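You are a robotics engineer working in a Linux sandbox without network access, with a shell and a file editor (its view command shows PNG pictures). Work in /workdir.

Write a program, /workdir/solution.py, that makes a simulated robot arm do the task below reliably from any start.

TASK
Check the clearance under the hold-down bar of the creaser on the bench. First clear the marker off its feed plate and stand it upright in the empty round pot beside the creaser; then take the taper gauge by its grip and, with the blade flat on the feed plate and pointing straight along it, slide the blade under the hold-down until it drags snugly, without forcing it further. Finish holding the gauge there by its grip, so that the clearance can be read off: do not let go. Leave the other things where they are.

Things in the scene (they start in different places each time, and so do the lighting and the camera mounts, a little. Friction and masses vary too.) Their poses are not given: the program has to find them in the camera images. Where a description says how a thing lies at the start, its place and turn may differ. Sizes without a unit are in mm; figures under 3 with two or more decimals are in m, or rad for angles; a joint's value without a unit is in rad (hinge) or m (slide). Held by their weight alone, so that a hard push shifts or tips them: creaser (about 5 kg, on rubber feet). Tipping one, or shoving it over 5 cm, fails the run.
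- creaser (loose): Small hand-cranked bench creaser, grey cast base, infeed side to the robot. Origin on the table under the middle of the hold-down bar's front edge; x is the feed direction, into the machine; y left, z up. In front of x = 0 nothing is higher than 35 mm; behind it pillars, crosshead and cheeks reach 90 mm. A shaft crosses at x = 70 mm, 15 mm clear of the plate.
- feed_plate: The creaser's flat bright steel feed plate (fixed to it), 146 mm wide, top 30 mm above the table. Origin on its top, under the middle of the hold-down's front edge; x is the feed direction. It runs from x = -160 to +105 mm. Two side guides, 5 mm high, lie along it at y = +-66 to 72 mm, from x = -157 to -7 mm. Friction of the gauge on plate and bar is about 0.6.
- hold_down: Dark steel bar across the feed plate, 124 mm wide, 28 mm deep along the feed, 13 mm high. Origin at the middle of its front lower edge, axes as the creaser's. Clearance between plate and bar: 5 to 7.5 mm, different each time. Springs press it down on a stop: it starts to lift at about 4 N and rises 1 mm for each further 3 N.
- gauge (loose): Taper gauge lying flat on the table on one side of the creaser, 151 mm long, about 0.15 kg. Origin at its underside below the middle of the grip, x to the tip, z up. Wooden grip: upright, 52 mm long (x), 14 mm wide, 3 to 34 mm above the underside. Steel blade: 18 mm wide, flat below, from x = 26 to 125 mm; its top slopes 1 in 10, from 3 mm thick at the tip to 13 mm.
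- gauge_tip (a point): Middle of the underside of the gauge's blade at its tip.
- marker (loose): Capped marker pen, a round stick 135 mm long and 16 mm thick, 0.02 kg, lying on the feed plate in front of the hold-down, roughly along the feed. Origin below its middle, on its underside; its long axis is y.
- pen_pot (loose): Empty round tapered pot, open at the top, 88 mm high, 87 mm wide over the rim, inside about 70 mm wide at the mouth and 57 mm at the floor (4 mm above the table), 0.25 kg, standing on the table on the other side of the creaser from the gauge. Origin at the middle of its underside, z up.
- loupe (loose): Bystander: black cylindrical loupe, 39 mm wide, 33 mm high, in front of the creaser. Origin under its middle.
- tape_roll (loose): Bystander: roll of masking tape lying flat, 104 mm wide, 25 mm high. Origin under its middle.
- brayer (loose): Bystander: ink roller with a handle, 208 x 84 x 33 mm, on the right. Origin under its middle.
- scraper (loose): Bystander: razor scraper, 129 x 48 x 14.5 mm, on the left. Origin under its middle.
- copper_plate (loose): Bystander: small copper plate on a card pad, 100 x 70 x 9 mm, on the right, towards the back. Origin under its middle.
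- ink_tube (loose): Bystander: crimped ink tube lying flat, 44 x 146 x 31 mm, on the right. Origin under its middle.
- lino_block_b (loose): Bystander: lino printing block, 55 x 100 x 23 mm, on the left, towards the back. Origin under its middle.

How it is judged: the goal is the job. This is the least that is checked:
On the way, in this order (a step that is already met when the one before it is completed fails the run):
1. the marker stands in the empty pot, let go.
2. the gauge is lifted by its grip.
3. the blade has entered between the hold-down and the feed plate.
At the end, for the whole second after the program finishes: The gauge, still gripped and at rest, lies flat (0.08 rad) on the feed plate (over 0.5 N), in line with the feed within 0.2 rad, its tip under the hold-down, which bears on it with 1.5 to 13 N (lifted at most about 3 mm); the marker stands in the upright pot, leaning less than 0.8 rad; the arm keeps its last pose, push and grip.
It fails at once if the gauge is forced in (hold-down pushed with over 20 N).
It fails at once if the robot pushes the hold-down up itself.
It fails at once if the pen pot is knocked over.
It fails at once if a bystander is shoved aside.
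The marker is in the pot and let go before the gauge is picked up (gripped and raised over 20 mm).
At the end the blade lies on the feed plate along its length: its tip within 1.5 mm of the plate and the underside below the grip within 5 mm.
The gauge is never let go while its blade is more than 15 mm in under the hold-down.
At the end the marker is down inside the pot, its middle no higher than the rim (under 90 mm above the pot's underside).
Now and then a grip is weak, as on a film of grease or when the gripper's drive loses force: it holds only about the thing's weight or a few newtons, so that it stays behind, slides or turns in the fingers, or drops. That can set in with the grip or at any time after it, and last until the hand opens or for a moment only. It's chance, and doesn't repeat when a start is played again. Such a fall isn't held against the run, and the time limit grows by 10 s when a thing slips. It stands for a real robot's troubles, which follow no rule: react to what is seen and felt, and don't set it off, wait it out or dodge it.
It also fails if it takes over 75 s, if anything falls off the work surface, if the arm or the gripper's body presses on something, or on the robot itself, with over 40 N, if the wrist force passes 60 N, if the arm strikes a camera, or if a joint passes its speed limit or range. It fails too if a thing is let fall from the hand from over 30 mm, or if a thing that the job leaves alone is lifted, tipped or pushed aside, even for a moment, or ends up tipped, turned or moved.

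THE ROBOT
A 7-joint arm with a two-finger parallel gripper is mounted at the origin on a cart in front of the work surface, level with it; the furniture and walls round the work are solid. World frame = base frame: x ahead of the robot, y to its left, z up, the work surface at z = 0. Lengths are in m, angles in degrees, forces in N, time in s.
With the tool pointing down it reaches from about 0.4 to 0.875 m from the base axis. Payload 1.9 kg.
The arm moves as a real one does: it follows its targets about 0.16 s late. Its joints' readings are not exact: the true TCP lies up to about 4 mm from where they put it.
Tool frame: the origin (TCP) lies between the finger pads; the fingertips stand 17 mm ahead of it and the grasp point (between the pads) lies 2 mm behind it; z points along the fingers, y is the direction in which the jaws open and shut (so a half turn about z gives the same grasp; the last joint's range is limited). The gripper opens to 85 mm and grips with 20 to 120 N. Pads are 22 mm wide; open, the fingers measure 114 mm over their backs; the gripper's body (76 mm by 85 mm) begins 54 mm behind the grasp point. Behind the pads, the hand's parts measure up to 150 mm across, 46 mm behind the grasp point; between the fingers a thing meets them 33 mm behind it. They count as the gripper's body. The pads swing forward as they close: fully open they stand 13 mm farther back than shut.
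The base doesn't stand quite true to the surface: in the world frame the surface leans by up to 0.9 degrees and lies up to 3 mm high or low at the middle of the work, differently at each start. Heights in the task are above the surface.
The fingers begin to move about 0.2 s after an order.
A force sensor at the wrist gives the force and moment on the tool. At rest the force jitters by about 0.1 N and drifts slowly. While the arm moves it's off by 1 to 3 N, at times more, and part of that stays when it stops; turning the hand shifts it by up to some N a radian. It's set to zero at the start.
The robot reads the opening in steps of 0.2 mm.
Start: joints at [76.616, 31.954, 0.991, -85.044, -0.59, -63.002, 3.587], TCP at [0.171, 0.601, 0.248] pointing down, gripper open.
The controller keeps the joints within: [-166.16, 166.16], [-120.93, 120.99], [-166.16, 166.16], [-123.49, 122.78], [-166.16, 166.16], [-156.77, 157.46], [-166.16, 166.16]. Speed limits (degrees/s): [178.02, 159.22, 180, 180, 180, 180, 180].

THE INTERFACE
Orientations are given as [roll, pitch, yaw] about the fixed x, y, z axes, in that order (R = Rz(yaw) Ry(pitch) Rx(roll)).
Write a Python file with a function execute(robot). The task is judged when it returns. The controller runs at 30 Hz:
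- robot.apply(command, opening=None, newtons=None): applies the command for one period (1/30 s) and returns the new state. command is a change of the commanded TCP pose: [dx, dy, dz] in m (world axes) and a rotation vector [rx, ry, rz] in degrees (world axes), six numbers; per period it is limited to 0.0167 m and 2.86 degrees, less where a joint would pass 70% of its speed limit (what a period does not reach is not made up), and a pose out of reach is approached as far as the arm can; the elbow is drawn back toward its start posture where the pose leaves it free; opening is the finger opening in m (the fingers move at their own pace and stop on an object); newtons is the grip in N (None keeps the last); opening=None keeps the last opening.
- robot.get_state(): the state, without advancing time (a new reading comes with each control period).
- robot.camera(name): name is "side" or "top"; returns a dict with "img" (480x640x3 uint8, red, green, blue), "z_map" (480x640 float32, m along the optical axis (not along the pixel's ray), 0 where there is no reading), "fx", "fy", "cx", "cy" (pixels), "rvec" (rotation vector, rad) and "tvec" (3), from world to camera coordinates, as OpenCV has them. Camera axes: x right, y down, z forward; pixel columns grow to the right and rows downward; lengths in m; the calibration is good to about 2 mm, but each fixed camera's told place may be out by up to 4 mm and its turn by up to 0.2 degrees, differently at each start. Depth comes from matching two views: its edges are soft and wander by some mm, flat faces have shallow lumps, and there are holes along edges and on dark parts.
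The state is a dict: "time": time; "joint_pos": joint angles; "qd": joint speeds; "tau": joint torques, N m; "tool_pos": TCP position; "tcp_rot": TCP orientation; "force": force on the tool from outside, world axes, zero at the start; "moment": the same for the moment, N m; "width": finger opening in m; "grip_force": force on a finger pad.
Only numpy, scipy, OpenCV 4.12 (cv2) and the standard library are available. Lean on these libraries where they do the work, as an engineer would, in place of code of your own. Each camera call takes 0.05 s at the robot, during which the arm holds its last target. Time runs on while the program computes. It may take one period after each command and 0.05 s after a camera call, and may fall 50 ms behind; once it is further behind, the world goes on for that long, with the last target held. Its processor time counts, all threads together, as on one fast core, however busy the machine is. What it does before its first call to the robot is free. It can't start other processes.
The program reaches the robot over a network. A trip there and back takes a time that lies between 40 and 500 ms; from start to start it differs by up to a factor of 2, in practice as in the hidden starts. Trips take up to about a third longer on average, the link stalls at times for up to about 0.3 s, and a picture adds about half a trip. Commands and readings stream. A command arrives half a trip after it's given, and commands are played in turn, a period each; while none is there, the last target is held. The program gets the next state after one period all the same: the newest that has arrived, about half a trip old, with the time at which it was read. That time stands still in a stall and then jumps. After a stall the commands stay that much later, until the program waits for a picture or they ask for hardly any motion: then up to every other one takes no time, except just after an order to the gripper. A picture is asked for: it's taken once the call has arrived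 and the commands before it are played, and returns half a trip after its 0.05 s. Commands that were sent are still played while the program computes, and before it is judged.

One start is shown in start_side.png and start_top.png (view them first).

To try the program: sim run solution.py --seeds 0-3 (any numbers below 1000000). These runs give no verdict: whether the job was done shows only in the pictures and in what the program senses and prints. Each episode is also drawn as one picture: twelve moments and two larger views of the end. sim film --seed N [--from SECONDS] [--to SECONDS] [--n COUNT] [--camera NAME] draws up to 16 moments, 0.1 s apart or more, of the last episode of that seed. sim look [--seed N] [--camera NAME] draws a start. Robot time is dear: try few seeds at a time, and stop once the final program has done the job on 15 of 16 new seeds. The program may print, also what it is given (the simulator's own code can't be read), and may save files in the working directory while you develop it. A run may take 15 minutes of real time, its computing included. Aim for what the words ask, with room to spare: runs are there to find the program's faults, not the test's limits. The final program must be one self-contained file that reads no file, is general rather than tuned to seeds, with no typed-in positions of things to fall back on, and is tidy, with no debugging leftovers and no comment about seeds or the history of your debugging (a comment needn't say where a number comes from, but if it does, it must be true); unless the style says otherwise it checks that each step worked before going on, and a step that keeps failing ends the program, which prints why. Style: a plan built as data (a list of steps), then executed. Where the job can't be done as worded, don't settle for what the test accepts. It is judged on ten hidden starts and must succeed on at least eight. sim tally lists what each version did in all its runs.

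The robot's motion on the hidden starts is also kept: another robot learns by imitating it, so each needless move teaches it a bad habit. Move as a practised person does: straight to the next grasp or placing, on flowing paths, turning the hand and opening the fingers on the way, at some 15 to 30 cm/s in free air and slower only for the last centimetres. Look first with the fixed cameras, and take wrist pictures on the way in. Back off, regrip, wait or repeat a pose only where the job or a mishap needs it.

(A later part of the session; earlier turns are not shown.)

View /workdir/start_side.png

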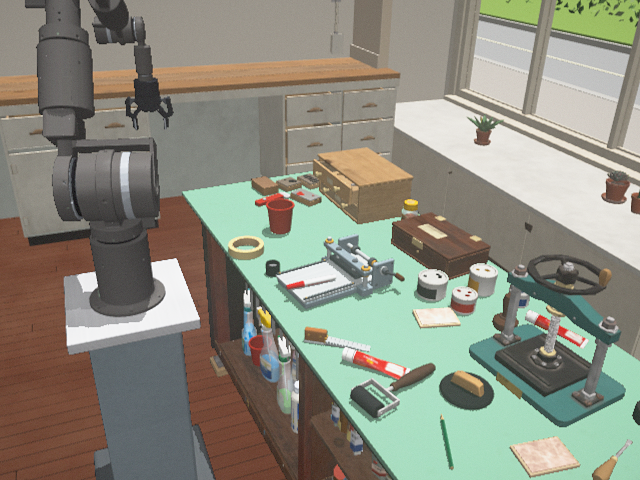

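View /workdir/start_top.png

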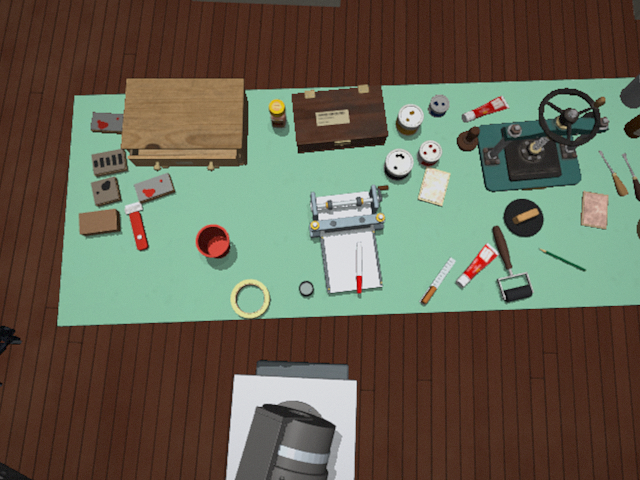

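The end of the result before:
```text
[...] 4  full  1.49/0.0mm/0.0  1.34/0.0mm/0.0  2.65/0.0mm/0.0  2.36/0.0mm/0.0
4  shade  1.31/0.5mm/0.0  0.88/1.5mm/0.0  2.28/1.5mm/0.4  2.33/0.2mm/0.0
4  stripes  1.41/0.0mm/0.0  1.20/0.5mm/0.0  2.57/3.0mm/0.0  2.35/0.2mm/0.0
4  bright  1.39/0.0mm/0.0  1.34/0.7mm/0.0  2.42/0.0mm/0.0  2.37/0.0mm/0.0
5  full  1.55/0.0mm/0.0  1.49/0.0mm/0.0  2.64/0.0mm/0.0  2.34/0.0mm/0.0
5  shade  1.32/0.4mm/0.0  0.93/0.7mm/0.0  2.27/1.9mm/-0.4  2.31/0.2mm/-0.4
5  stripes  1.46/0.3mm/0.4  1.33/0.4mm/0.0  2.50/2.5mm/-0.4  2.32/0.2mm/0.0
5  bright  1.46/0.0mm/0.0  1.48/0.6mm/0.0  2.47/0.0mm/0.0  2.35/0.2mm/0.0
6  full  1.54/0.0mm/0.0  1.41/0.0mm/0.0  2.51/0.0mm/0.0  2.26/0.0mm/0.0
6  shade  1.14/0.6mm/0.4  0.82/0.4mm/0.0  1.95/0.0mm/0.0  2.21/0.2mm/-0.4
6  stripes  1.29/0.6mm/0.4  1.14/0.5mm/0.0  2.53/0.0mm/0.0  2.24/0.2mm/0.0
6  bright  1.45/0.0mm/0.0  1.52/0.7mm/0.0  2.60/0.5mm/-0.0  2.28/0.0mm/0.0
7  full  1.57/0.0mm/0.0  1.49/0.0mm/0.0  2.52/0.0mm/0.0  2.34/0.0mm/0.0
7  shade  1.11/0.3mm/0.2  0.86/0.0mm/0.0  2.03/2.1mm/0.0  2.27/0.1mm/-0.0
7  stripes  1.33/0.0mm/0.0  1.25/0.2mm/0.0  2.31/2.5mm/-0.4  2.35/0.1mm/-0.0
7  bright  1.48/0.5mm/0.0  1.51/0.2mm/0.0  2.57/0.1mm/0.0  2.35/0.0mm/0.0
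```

```bash
cd /workdir; cat > r.sh <<'E'
sim run ${2:-dev.py} --seeds $1 | grep -v -E "drawn|printed:" | sed 's/peaks (forces.*limit)://'
E
sh r.sh 1-2; sh r.sh 4-5
```

```text
seed 1: ran (26.72 s, 0.22 s of it while the program computed)
   {'wrist_N': 15.85, 'joint_speed': 0.43}
    [ 0.521 -0.038  0.     0.175] [ 0.468 -0.286  0.    -0.279] [ 0.422 -0.06   0.03   0.125] [ 0.379  0.235  0.    -0.195]
    rise -1.4 w 12.5
    trim 0.2
    blade about 26 mm under the bar, drag 7.8 N, load on the plate 6.5 N
    done: the gauge is held snug under the hold-down
    after: drag 6.1 up 7.9 heel 1.1
    log 946638 | survey 0.0, grasp_marker 0.3, carry_marker 6.4, aim_marker 9.6, stand_marker 9.8, reach_gauge 11.2, confirm_marker 14.6, lift_gauge 14.8, carry_gauge 16.1, land_gauge 18.0, slide_gauge 21.1, confirm_snug 24.1, end 24.3
seed 2: ran (33.32 s, 0.21 s of it while the program computed)
   {'wrist_N': 34.89, 'joint_speed': 0.47}
    [ 0.536 -0.054  0.    -0.154] [ 0.577  0.427  0.    -2.178] [ 0.443 -0.028  0.03  -0.377] [ 0.409 -0.262  0.    -0.384]
    rise -3.0 w 12.5
    trim -1.5
    blade about 14 mm under the bar, drag -0.2 N, load on the plate -0.0 N
    done: the gauge is held snug under the hold-down
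    after: drag 0.5 up -0.1 heel -0.8
    log 969907 | survey 0.0, grasp_marker 0.4, carry_marker 6.8, aim_marker 9.8, stand_marker 9.9, reach_gauge 11.6, confirm_marker 15.2, lift_gauge 15.4, carry_gauge 16.6, land_gauge 18.3, slide_gauge 23.9, confirm_snug 30.7, end 30.9
2 run
seed 4: ran (45.41 s, 0.19 s of it while the program computed)
   {'wrist_N': 36.05, 'joint_speed': 0.49}
    [ 0.553 -0.01   0.    -0.175] [0.499 0.361 0.    2.234] [ 0.46   0.     0.03  -0.251] [ 0.417 -0.285  0.    -0.482]
    rise 0.0 w 12.7
    carry the marker to the pot: the marker slipped out of the fingers
    rise 0.0 w 12.7
    trim -0.8
    blade about 38 mm under the bar, drag 6.7 N, load on the plate -3.3 N
    done: the gauge is held snug under the hold-down
    after: drag 6.6 up -2.9 heel -1.3
    log 1107815 | survey 0.0, grasp_marker 0.4, carry_marker 6.4, grasp_marker 10.8, carry_marker 15.8, aim_marker 18.8, stand_marker 18.9, reach_gauge 21.0, confirm_marker 24.7, lift_gauge 24.8, carry_gauge 26.1, land_gauge 28.0, slide_gauge 33.5, confirm_snug 42.8, end 43.0
seed 5: ran (26.65 s, 0.17 s of it while the program computed)
   {'wrist_N': 19.33, 'joint_speed': 0.51}
    [ 0.586 -0.026 -0.    -0.094] [ 0.527  0.317  0.    -0.873] [ 0.483 -0.021  0.03  -0.314] [ 0.47  -0.254  0.    -0.391]
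    rise -1.8 w 12.5
    trim -1.8
    blade about 30 mm under the bar, drag 5.9 N, load on the plate 7.5 N
    done: the gauge is held snug under the hold-down
    after: drag 2.9 up 13.8 heel 7.0
    log 1047597 | survey 0.0, grasp_marker 0.4, carry_marker 6.7, aim_marker 9.7, stand_marker 9.9, reach_gauge 11.7, confirm_marker 15.2, lift_gauge 15.4, carry_gauge 16.8, land_gauge 18.4, slide_gauge 20.7, confirm_snug 24.0, end 24.2
2 run
```

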